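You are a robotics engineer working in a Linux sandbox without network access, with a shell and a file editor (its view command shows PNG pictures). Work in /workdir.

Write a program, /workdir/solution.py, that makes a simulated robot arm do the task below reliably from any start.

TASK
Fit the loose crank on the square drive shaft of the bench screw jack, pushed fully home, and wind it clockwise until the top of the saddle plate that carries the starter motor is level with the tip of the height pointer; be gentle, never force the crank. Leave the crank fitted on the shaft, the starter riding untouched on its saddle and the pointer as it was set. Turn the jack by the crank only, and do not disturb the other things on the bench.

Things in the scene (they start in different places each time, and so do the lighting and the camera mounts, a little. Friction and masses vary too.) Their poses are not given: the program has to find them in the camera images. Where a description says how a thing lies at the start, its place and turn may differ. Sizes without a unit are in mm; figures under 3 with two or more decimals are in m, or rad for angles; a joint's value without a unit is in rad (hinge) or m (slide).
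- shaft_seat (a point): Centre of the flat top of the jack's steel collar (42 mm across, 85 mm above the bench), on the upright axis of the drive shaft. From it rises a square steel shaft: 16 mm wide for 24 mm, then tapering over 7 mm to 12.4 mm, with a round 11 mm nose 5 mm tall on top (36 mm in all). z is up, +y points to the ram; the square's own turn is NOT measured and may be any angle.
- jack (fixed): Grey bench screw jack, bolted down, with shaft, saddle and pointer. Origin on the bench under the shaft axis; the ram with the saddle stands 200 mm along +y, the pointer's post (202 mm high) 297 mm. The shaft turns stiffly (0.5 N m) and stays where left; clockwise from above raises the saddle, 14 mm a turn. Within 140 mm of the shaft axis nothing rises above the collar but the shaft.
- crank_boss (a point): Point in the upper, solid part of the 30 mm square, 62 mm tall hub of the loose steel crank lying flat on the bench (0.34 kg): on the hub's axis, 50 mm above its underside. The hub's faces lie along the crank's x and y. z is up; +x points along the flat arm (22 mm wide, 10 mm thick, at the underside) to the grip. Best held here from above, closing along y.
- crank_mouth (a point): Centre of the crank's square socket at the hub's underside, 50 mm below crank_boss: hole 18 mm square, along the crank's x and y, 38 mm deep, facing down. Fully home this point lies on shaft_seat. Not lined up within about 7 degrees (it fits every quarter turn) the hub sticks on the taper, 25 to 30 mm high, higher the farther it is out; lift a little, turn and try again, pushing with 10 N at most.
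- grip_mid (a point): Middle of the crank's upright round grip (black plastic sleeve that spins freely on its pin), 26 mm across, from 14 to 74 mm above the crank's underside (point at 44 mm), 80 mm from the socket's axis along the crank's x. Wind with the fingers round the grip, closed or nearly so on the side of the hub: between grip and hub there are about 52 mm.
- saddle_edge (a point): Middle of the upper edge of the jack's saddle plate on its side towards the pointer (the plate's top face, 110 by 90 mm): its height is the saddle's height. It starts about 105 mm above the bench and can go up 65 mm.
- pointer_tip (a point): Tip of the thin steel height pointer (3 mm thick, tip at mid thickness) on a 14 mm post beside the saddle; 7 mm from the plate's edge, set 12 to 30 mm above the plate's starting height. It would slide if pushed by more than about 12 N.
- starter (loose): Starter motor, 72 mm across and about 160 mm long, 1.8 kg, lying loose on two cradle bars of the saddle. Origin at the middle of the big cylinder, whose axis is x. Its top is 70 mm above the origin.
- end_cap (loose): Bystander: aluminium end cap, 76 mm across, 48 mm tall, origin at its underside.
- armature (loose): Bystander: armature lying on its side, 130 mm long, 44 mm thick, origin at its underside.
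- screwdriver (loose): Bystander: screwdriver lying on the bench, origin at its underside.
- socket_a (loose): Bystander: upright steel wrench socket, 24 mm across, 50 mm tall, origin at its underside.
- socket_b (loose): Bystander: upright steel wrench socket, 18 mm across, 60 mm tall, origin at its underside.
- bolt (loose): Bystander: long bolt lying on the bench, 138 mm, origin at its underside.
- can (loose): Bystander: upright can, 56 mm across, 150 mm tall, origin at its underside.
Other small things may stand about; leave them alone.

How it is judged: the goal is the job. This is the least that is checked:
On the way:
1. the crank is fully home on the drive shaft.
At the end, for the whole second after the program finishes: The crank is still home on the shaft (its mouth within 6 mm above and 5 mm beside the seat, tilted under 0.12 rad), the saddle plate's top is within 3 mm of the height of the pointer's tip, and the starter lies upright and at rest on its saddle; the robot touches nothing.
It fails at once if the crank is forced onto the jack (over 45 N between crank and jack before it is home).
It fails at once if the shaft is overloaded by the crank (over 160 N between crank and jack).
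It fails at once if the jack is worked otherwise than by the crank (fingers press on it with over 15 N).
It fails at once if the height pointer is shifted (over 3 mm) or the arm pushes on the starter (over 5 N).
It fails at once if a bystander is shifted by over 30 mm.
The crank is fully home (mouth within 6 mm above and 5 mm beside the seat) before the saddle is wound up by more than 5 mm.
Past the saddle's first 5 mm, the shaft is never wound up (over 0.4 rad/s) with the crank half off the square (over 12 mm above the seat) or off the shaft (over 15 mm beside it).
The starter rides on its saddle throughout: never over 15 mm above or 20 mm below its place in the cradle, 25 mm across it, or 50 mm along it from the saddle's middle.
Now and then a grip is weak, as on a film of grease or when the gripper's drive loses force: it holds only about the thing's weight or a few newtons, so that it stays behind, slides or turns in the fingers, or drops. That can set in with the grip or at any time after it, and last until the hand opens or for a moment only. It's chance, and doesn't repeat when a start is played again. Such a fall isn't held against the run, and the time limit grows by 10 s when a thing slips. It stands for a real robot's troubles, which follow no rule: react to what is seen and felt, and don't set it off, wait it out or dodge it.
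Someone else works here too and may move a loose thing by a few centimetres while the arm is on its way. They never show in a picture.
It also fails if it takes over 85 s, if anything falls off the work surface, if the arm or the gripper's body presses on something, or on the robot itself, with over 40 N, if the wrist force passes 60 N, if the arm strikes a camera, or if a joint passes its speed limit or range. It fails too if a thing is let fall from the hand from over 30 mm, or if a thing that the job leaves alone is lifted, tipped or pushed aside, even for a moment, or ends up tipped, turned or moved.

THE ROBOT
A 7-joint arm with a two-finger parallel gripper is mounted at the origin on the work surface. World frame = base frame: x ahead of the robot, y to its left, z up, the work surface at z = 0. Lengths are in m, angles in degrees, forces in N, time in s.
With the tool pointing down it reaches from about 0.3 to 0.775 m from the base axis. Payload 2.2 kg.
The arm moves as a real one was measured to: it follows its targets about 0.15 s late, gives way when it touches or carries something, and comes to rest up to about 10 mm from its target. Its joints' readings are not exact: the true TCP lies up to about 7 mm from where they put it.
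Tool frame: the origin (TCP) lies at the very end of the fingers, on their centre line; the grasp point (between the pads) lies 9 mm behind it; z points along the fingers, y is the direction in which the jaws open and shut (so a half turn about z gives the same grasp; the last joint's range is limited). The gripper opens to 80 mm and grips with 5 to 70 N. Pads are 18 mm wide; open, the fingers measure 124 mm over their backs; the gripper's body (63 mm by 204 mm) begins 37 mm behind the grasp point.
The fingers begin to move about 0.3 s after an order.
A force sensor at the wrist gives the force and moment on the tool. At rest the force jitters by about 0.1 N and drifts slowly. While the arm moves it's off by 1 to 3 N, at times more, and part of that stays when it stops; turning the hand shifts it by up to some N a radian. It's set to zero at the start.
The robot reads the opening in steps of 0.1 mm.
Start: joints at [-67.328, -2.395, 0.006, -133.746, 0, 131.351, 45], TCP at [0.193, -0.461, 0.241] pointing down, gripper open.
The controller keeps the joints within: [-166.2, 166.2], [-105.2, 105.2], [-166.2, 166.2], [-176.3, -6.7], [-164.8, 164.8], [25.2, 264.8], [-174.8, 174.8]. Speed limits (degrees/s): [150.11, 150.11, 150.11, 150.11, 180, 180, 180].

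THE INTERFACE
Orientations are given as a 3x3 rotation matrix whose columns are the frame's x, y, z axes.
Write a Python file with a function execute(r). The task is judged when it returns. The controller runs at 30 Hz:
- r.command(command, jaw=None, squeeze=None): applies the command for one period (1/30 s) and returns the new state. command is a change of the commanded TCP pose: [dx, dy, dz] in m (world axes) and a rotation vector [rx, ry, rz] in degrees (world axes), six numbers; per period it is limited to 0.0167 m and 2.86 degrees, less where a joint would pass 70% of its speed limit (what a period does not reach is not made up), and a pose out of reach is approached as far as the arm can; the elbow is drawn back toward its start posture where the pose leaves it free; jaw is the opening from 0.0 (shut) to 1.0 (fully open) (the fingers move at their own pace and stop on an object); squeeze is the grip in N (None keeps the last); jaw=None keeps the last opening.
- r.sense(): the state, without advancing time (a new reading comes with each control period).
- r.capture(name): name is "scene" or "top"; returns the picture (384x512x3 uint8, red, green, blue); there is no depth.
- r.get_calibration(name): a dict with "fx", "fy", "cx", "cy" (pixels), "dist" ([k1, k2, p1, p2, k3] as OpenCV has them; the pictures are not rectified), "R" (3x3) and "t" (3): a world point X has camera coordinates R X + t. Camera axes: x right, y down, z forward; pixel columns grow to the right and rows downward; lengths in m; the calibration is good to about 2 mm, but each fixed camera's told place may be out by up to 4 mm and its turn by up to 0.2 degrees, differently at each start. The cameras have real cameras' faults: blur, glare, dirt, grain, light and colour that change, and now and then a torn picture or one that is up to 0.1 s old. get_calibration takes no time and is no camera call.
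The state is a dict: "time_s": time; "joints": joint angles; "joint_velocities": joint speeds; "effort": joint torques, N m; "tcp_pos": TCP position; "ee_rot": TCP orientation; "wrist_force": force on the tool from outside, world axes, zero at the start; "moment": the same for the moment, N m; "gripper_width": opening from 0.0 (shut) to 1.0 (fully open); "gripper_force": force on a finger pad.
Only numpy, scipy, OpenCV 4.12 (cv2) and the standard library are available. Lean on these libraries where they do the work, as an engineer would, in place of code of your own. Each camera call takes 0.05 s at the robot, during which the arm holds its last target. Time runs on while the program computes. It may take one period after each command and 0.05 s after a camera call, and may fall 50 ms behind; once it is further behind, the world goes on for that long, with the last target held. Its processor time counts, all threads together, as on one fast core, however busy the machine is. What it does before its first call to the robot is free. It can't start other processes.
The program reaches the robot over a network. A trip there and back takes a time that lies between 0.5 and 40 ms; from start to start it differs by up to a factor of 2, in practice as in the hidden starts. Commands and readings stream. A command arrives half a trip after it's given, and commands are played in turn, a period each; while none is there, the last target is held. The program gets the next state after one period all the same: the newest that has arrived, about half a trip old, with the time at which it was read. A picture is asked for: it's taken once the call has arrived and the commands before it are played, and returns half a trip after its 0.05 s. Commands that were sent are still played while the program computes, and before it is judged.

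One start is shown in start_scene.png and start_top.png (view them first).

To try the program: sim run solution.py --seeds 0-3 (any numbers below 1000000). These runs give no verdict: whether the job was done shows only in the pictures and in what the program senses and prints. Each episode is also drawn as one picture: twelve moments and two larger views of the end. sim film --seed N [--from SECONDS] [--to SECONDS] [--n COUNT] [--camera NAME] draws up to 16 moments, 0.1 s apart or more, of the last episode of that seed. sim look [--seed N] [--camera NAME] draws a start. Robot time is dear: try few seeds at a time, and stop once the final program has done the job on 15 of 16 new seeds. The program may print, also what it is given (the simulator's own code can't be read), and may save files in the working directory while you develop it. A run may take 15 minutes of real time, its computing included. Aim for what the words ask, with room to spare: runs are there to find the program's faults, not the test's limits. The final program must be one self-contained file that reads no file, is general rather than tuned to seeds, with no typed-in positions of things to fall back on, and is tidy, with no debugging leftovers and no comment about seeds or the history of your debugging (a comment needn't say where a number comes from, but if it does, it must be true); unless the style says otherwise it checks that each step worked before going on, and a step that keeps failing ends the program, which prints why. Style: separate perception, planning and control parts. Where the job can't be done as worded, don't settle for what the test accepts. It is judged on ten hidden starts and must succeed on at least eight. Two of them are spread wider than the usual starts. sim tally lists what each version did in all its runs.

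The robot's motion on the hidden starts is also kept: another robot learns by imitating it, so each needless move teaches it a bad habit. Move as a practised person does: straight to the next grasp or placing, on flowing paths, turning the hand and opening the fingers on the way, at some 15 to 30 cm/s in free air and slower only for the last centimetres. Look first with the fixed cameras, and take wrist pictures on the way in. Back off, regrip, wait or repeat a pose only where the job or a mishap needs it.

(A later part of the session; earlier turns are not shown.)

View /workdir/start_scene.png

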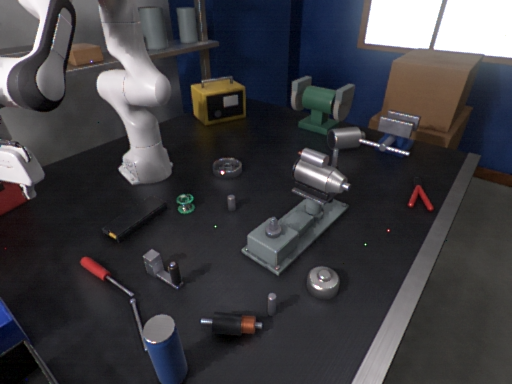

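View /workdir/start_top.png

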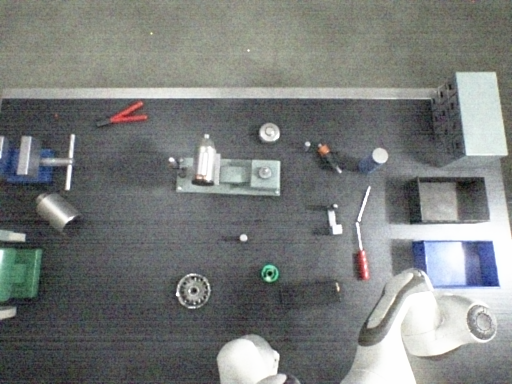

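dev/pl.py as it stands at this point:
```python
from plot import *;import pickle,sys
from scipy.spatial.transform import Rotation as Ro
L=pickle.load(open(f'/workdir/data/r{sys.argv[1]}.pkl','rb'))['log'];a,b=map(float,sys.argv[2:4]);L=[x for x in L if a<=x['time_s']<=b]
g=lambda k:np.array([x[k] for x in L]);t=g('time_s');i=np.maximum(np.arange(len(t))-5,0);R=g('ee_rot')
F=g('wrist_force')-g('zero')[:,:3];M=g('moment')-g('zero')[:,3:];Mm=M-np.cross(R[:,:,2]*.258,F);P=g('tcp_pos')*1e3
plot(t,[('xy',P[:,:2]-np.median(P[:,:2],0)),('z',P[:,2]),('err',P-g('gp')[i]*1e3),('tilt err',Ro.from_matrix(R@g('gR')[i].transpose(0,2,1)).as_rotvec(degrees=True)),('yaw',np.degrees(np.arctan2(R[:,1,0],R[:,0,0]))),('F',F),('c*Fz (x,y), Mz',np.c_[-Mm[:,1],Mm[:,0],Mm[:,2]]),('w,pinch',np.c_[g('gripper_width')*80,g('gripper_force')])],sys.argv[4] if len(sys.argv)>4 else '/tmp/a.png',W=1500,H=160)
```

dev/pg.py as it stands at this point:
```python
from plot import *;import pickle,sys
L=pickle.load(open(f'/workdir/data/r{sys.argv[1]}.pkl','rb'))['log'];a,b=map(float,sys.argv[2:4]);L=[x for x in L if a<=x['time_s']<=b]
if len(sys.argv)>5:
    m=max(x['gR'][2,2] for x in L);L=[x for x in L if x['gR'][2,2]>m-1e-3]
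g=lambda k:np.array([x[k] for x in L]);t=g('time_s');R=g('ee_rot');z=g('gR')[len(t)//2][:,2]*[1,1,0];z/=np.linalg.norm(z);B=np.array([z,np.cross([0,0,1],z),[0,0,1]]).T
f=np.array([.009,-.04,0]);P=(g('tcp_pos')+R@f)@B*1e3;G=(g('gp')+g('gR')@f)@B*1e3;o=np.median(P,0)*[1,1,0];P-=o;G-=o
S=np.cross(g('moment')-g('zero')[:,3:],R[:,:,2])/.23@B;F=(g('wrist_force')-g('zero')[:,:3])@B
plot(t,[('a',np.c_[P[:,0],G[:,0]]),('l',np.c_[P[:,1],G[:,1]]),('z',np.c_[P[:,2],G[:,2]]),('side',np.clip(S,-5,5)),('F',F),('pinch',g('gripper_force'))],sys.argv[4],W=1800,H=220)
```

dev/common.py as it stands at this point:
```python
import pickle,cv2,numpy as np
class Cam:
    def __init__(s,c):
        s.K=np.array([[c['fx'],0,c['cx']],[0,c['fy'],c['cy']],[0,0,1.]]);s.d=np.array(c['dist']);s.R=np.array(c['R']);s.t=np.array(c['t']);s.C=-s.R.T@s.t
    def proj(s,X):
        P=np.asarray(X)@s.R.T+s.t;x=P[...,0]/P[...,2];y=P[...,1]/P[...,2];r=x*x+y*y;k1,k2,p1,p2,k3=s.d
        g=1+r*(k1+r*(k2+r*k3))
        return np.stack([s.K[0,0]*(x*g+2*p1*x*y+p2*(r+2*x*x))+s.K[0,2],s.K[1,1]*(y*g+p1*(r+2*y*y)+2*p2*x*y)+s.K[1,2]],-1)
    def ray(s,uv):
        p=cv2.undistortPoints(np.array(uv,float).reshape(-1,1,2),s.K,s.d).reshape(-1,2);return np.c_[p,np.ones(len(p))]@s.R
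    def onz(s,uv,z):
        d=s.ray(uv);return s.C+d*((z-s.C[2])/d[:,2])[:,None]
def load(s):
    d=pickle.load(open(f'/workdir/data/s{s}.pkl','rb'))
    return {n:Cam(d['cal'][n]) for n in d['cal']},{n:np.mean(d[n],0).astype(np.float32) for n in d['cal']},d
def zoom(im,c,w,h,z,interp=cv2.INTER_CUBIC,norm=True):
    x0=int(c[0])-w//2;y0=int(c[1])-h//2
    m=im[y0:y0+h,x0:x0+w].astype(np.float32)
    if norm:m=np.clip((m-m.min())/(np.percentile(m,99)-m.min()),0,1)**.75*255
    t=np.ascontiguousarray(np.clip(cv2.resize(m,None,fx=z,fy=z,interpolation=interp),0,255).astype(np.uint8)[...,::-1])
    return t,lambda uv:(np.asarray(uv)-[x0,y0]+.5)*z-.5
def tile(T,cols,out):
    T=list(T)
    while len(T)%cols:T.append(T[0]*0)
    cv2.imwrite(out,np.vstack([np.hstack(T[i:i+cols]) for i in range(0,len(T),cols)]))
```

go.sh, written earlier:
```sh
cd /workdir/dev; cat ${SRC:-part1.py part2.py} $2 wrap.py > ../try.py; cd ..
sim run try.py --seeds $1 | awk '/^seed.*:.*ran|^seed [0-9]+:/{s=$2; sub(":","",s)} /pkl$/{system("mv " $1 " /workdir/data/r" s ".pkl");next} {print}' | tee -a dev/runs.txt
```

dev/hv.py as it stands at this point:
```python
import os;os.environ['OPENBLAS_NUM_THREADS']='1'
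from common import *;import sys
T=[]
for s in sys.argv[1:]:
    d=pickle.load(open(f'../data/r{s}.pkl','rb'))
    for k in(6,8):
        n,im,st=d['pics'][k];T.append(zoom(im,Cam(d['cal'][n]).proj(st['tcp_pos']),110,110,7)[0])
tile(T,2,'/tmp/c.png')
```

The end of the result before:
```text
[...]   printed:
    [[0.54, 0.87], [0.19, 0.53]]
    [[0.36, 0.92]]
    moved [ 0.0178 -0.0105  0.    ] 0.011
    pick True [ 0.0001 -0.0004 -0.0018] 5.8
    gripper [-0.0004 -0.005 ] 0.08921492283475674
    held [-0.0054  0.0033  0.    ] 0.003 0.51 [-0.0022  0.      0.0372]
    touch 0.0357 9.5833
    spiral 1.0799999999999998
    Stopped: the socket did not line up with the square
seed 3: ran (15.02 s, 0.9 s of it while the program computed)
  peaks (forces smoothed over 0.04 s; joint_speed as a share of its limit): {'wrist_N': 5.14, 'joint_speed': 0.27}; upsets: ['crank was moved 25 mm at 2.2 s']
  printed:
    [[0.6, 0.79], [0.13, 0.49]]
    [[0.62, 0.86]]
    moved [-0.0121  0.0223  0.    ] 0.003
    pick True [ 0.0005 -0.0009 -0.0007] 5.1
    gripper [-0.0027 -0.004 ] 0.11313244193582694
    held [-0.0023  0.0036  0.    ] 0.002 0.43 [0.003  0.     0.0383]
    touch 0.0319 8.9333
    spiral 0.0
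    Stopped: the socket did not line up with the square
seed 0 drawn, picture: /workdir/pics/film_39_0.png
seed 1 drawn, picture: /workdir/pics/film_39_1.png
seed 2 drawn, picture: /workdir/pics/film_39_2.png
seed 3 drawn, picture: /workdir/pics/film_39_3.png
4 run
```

```bash
cd /workdir/dev; python3 pl.py 3 8 16 /tmp/a.png; python3 pl.py 2 9 16 /tmp/b.png; python3 pg.py 1 17 23 /tmp/c.png; python3 pl.py 1 9 15.5 /tmp/d.png; python3 -c "
import pickle
L=pickle.load(open('../data/r0.pkl','rb'))['log']
print([(round(x['time_s'],2),round(x['gripper_force']),round(x['tcp_pos'][2]*1e3)) for x in L[-14:]])"
```

View /tmp/a.png

View /tmp/b.png

View /tmp/c.png

View /tmp/d.png

```text
[(4.7, 0, 38), (4.73, 0, 38), (4.77, 0, 38), (4.8, 0, 38), (4.83, 0, 38), (4.87, 1, 38), (4.9, 59, 38), (4.93, 59, 38), (4.97, 59, 38), (5.0, 59, 38), (5.03, 59, 38), (5.07, 59, 38), (5.1, 34, 38), (5.13, 18, 38)]
```

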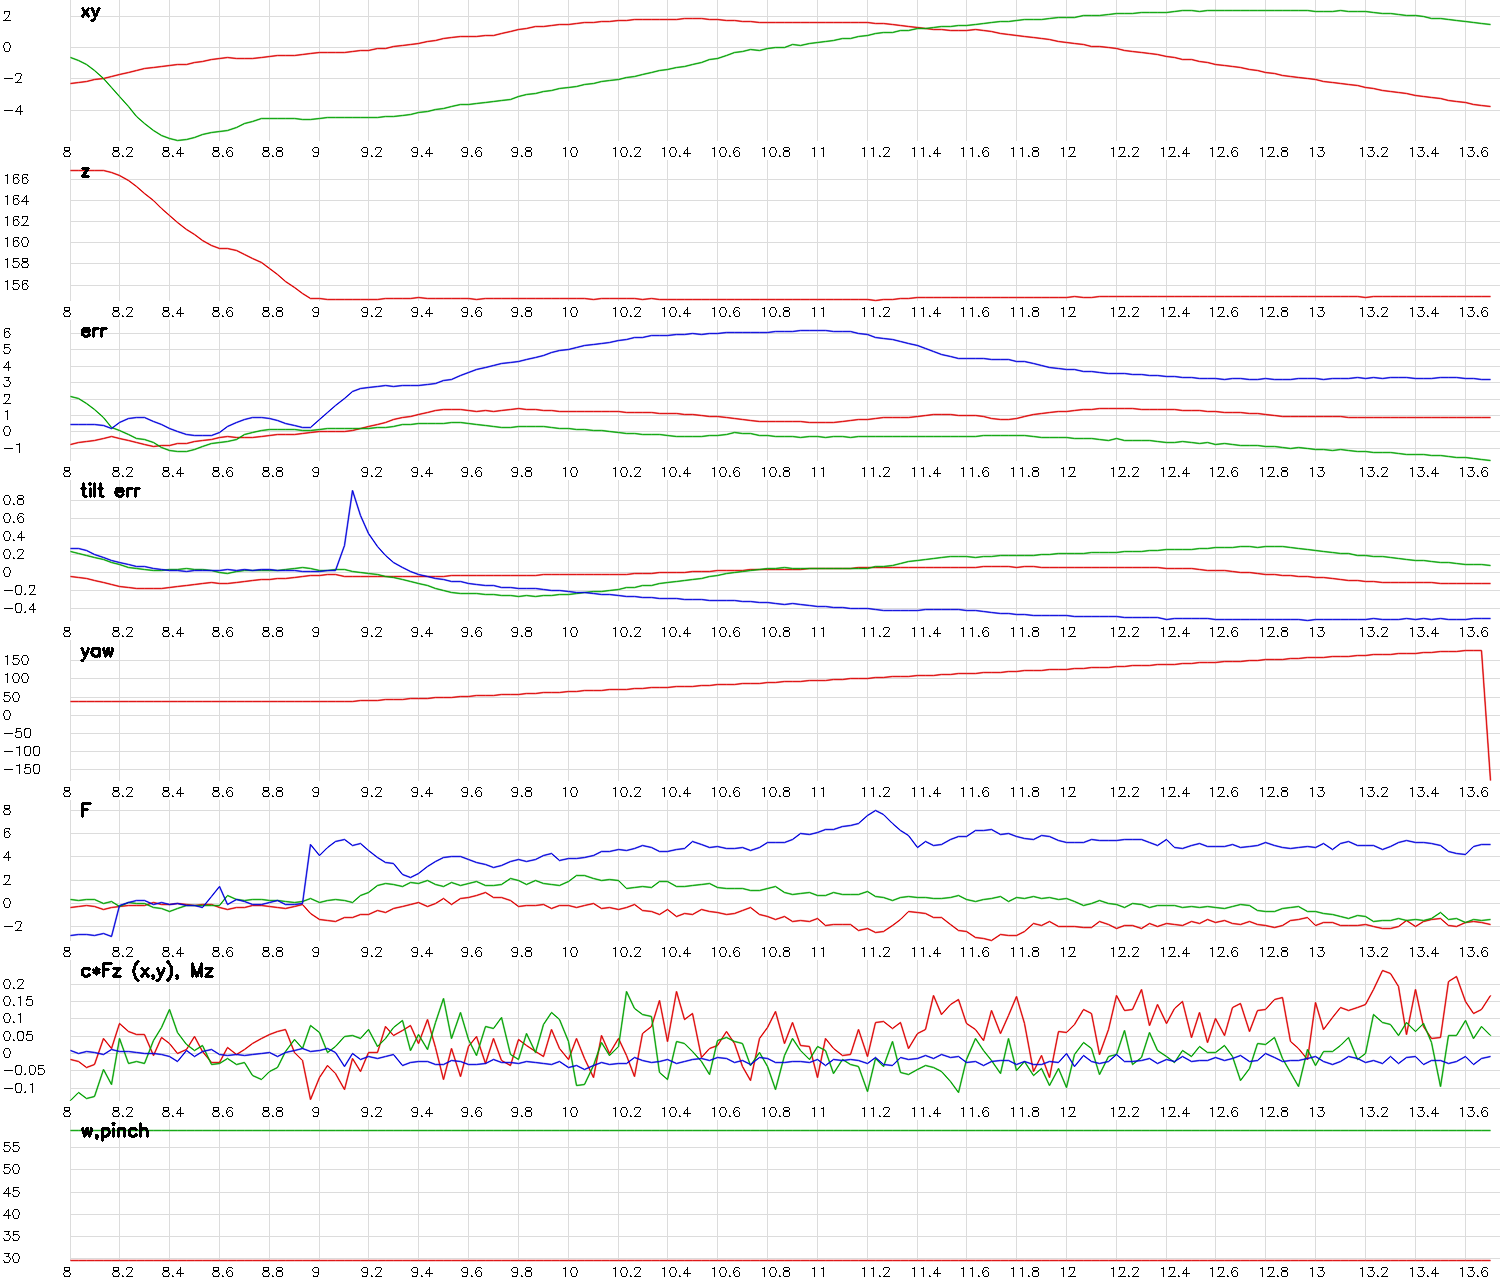

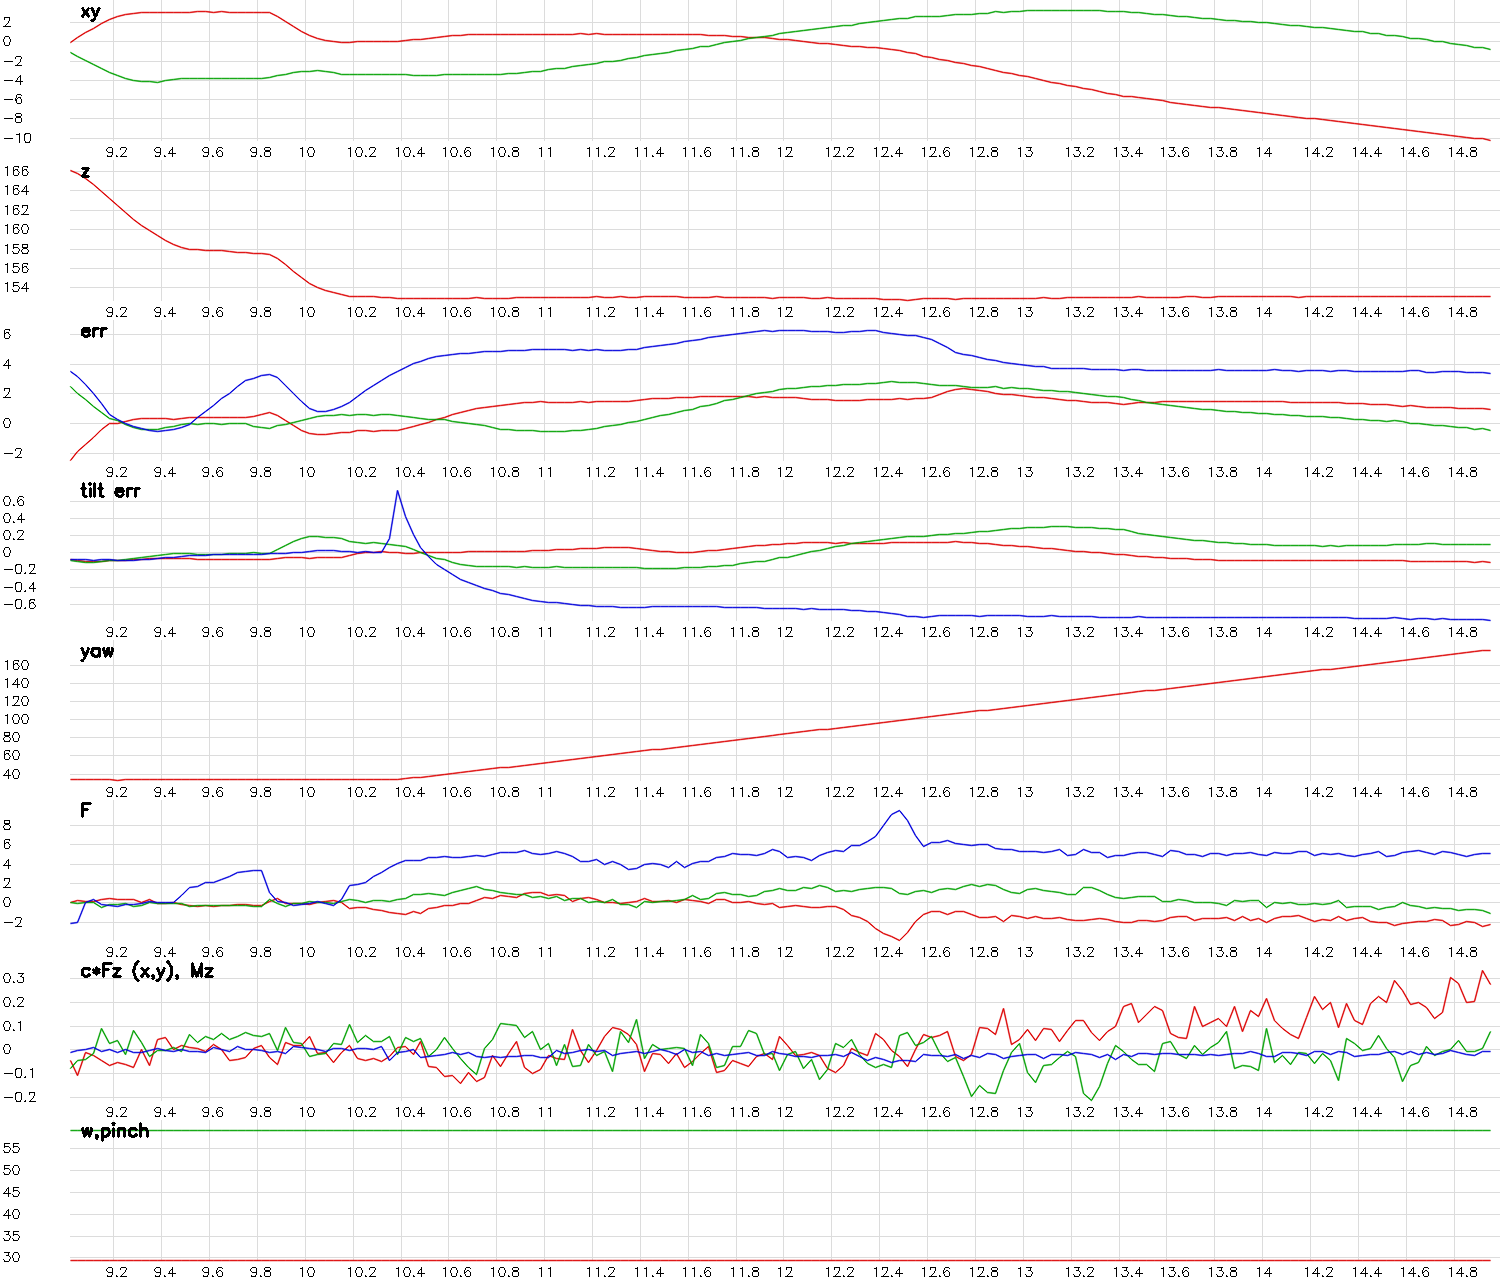

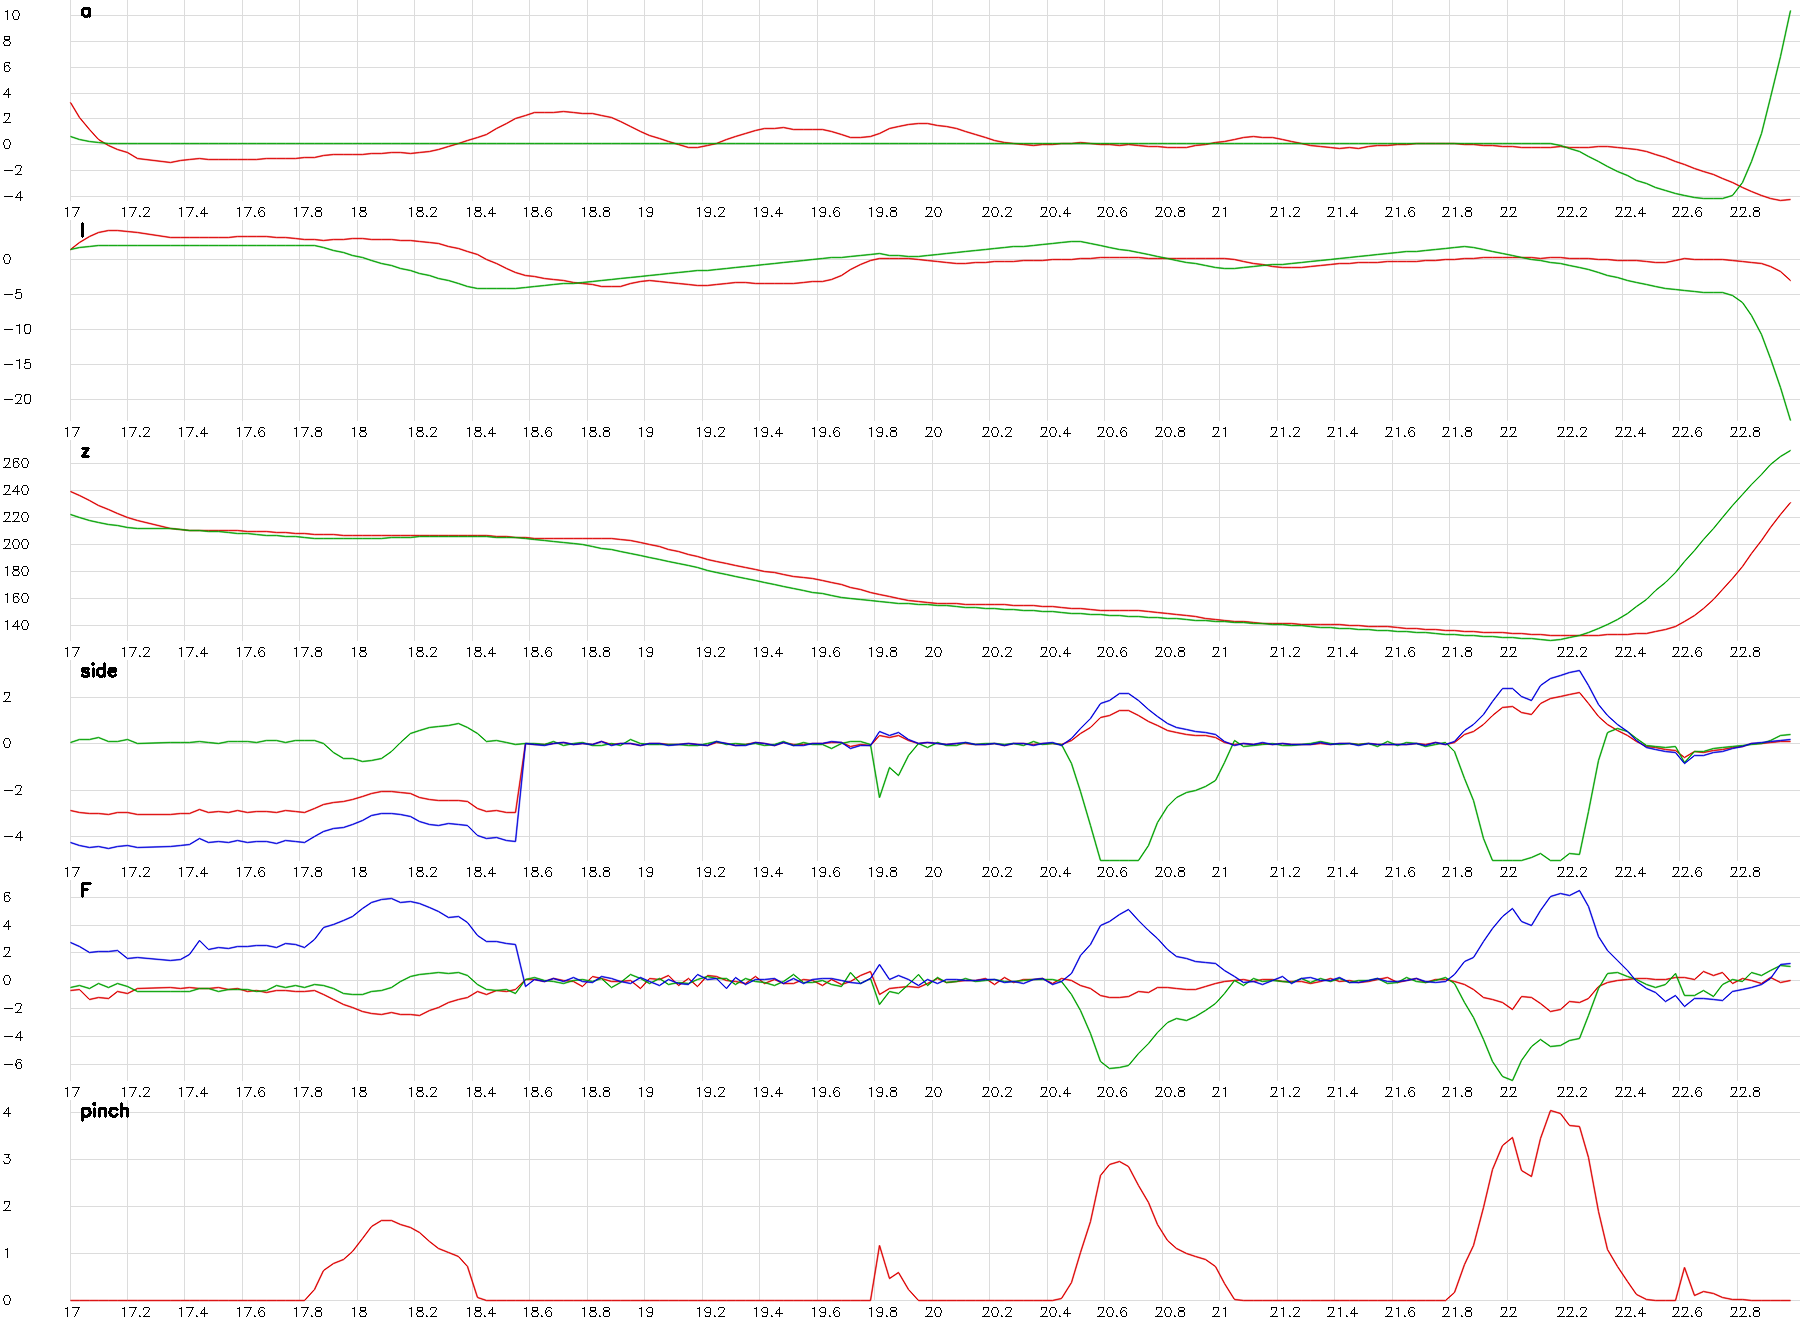

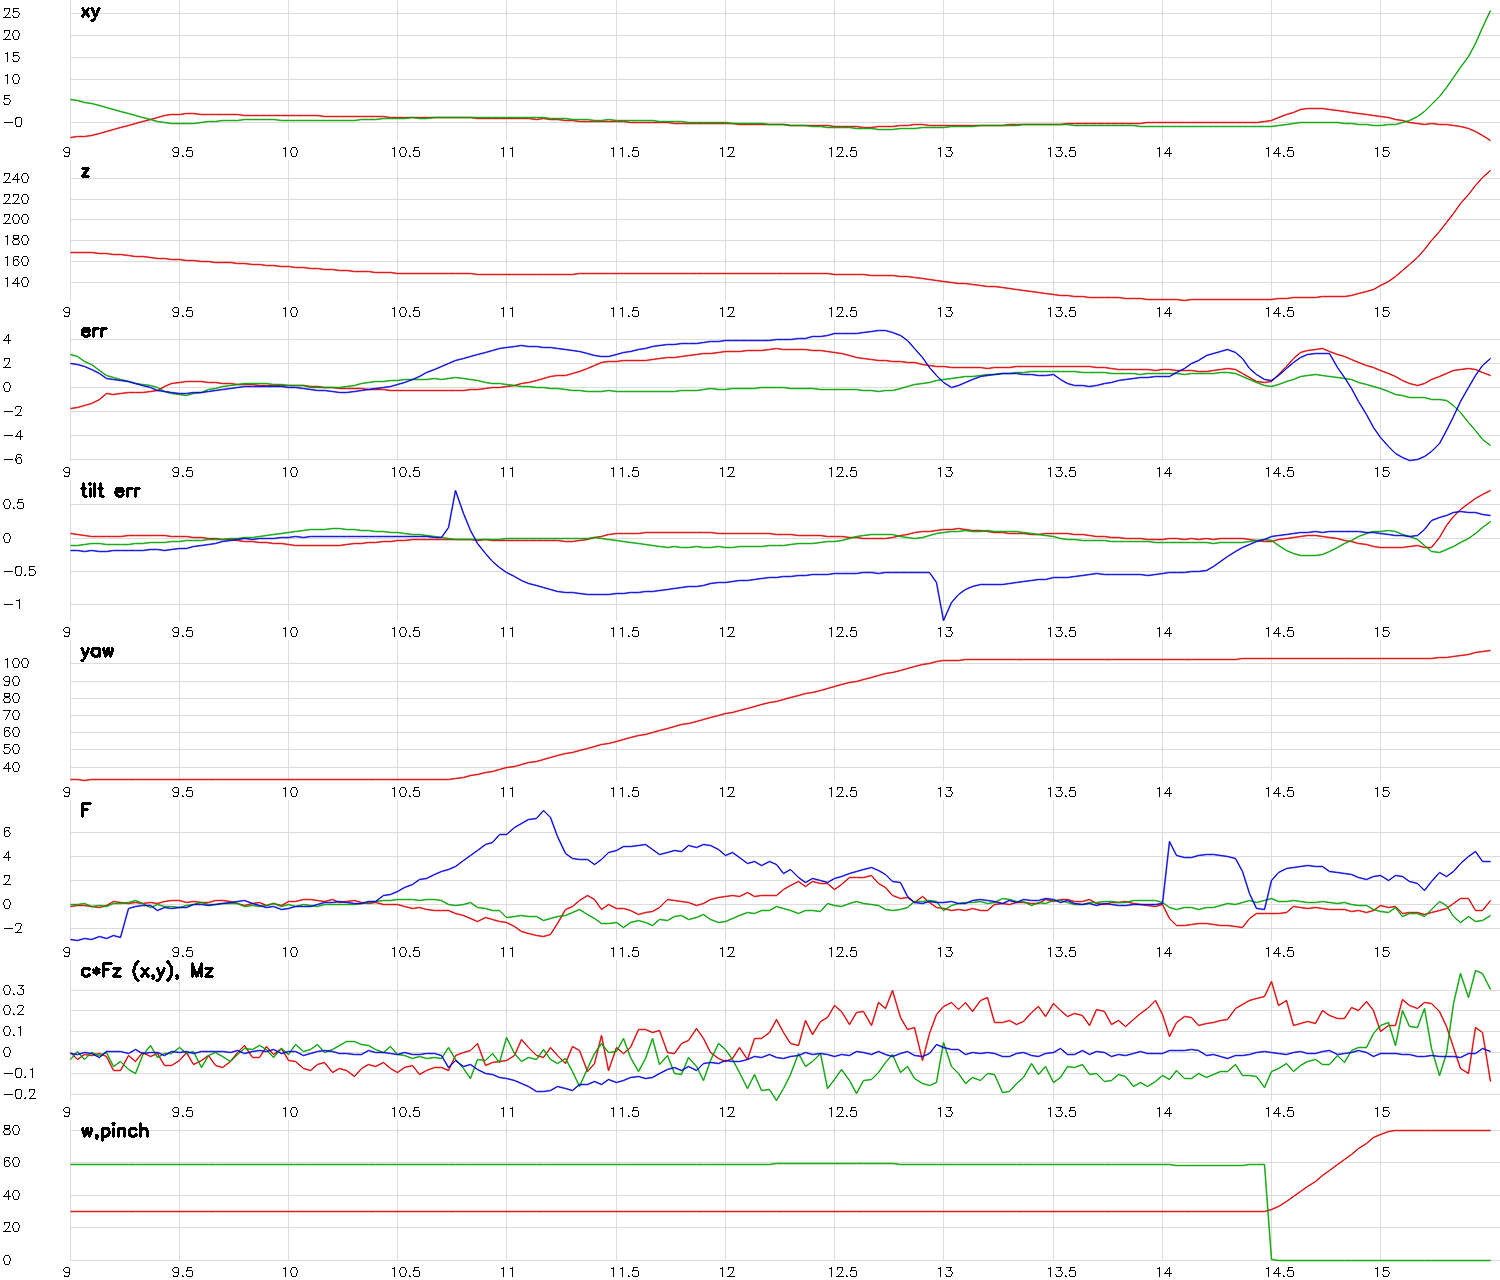

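```bash
cd /workdir/dev; for s in 1 2 3; do cp ../data/r$s.pkl ../data/h$s.pkl; done; cat > x2.py <<'E'

def execute(r):
    j=Job(r);j.survey();arm=j.arm;R=pointing_down(j.jack.yaw-np.pi/2);arm.set_jaws(.003)
    at=lambda x,y,z:Pose(j.jack(np.array([x,y,z])*MM)+[.003,-.002,0],R)
    arm.follow(sweep(arm.goal,[at(0,-110,250).pos],at(0,-110,30)))
    for n,x,y,z,up in[('bench',0,-110,0,30),('gear',0,-38,67,130),('nose',0,0,121,150),('tunnel',0,105,40,190),('base',-52,105,9,80)]:
        arm.follow(sweep(arm.goal,[[*arm.goal.pos[:2],up*MM],at(x,y,up).pos],at(x,y,z+13),.12));arm.settle()
        arm.lower_until(lambda:arm.pinch>.3,.022,.007);print(n,arm.pose.pos[2])
    arm.follow(sweep(arm.goal,[],arm.goal.shifted(.1*UP)))
E
bash go.sh 3 x2.py; cat > hv.py <<'E'
import os;os.environ['OPENBLAS_NUM_THREADS']='1'
from common import zoom,tile,pickle;import sys
exec(open('part1.py').read())
T=[]
for f in sys.argv[1:]:
    d=pickle.load(open(f'../data/{f}.pkl','rb'));P=d['pics'];C={n:Camera(d['cal'][n]) for n in d['cal']};V={'scene':View(C['scene'],[p[1] for p in P[:3]]),'top':View(C['top'],[p[1] for p in P[3:6]])};j,h=find_jack(V)
    st=P[9][2];hand=Pose(st['tcp_pos'],st['ee_rot']);v=View(C['scene'],[p[1] for p in P[7:10]],hand_solids(hand,.03));bg=V['scene'].grey
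    ex=Pose(hand([0,0,.038]),hand.rot@np.diag([1,-1,-1]));o,dr,m=fit_held_crank(v,bg,ex);v.clear[:]=1;g=fit_gripper(v,bg,hand)
    t,fz=zoom(np.dstack([v.grey]*3),v.camera.project(hand([.02,0,0])),76,100,8)
    for so in crank_solids(ex.shifted(o),v.camera.eye)+[hand(s+[g,0,0]) for s in GRIPPER_BODY]+[j(s) for s in JACK_BODY[6:]]:
        for k in(0,1):cv2.polylines(t,[(fz(v.camera.project(so[k]))*8).astype(np.int32)],True,(0,0,255),1,cv2.LINE_AA,3)
    T.append(t)
tile(T,3,'/tmp/c.png')
E
python3 hv.py h1 h2 h3
```

View /tmp/c.png

```text
seed 3: ran (22.47 s, 0.73 s of it while the program computed)
  peaks (forces smoothed over 0.04 s; joint_speed as a share of its limit): {'wrist_N': 4.33, 'joint_speed': 0.26}; upsets: ['crank was moved 25 mm at 2.2 s']
  printed:
    [[0.6, 0.79], [0.13, 0.49]]
    bench 0.0023940940915654126
    gear 0.07245248033560057
    nose 0.12336169370843253
    tunnel 0.04644807898467144
    base 0.01955040830628258
seed 3 drawn, picture: /workdir/pics/film_40_3.png
1 run
gripper [0.0023 0.0022] 0.07231833239994889
gripper [-0.0004 -0.005 ] 0.08921492283475674
gripper [-0.0027 -0.004 ] 0.11313244193582694
```

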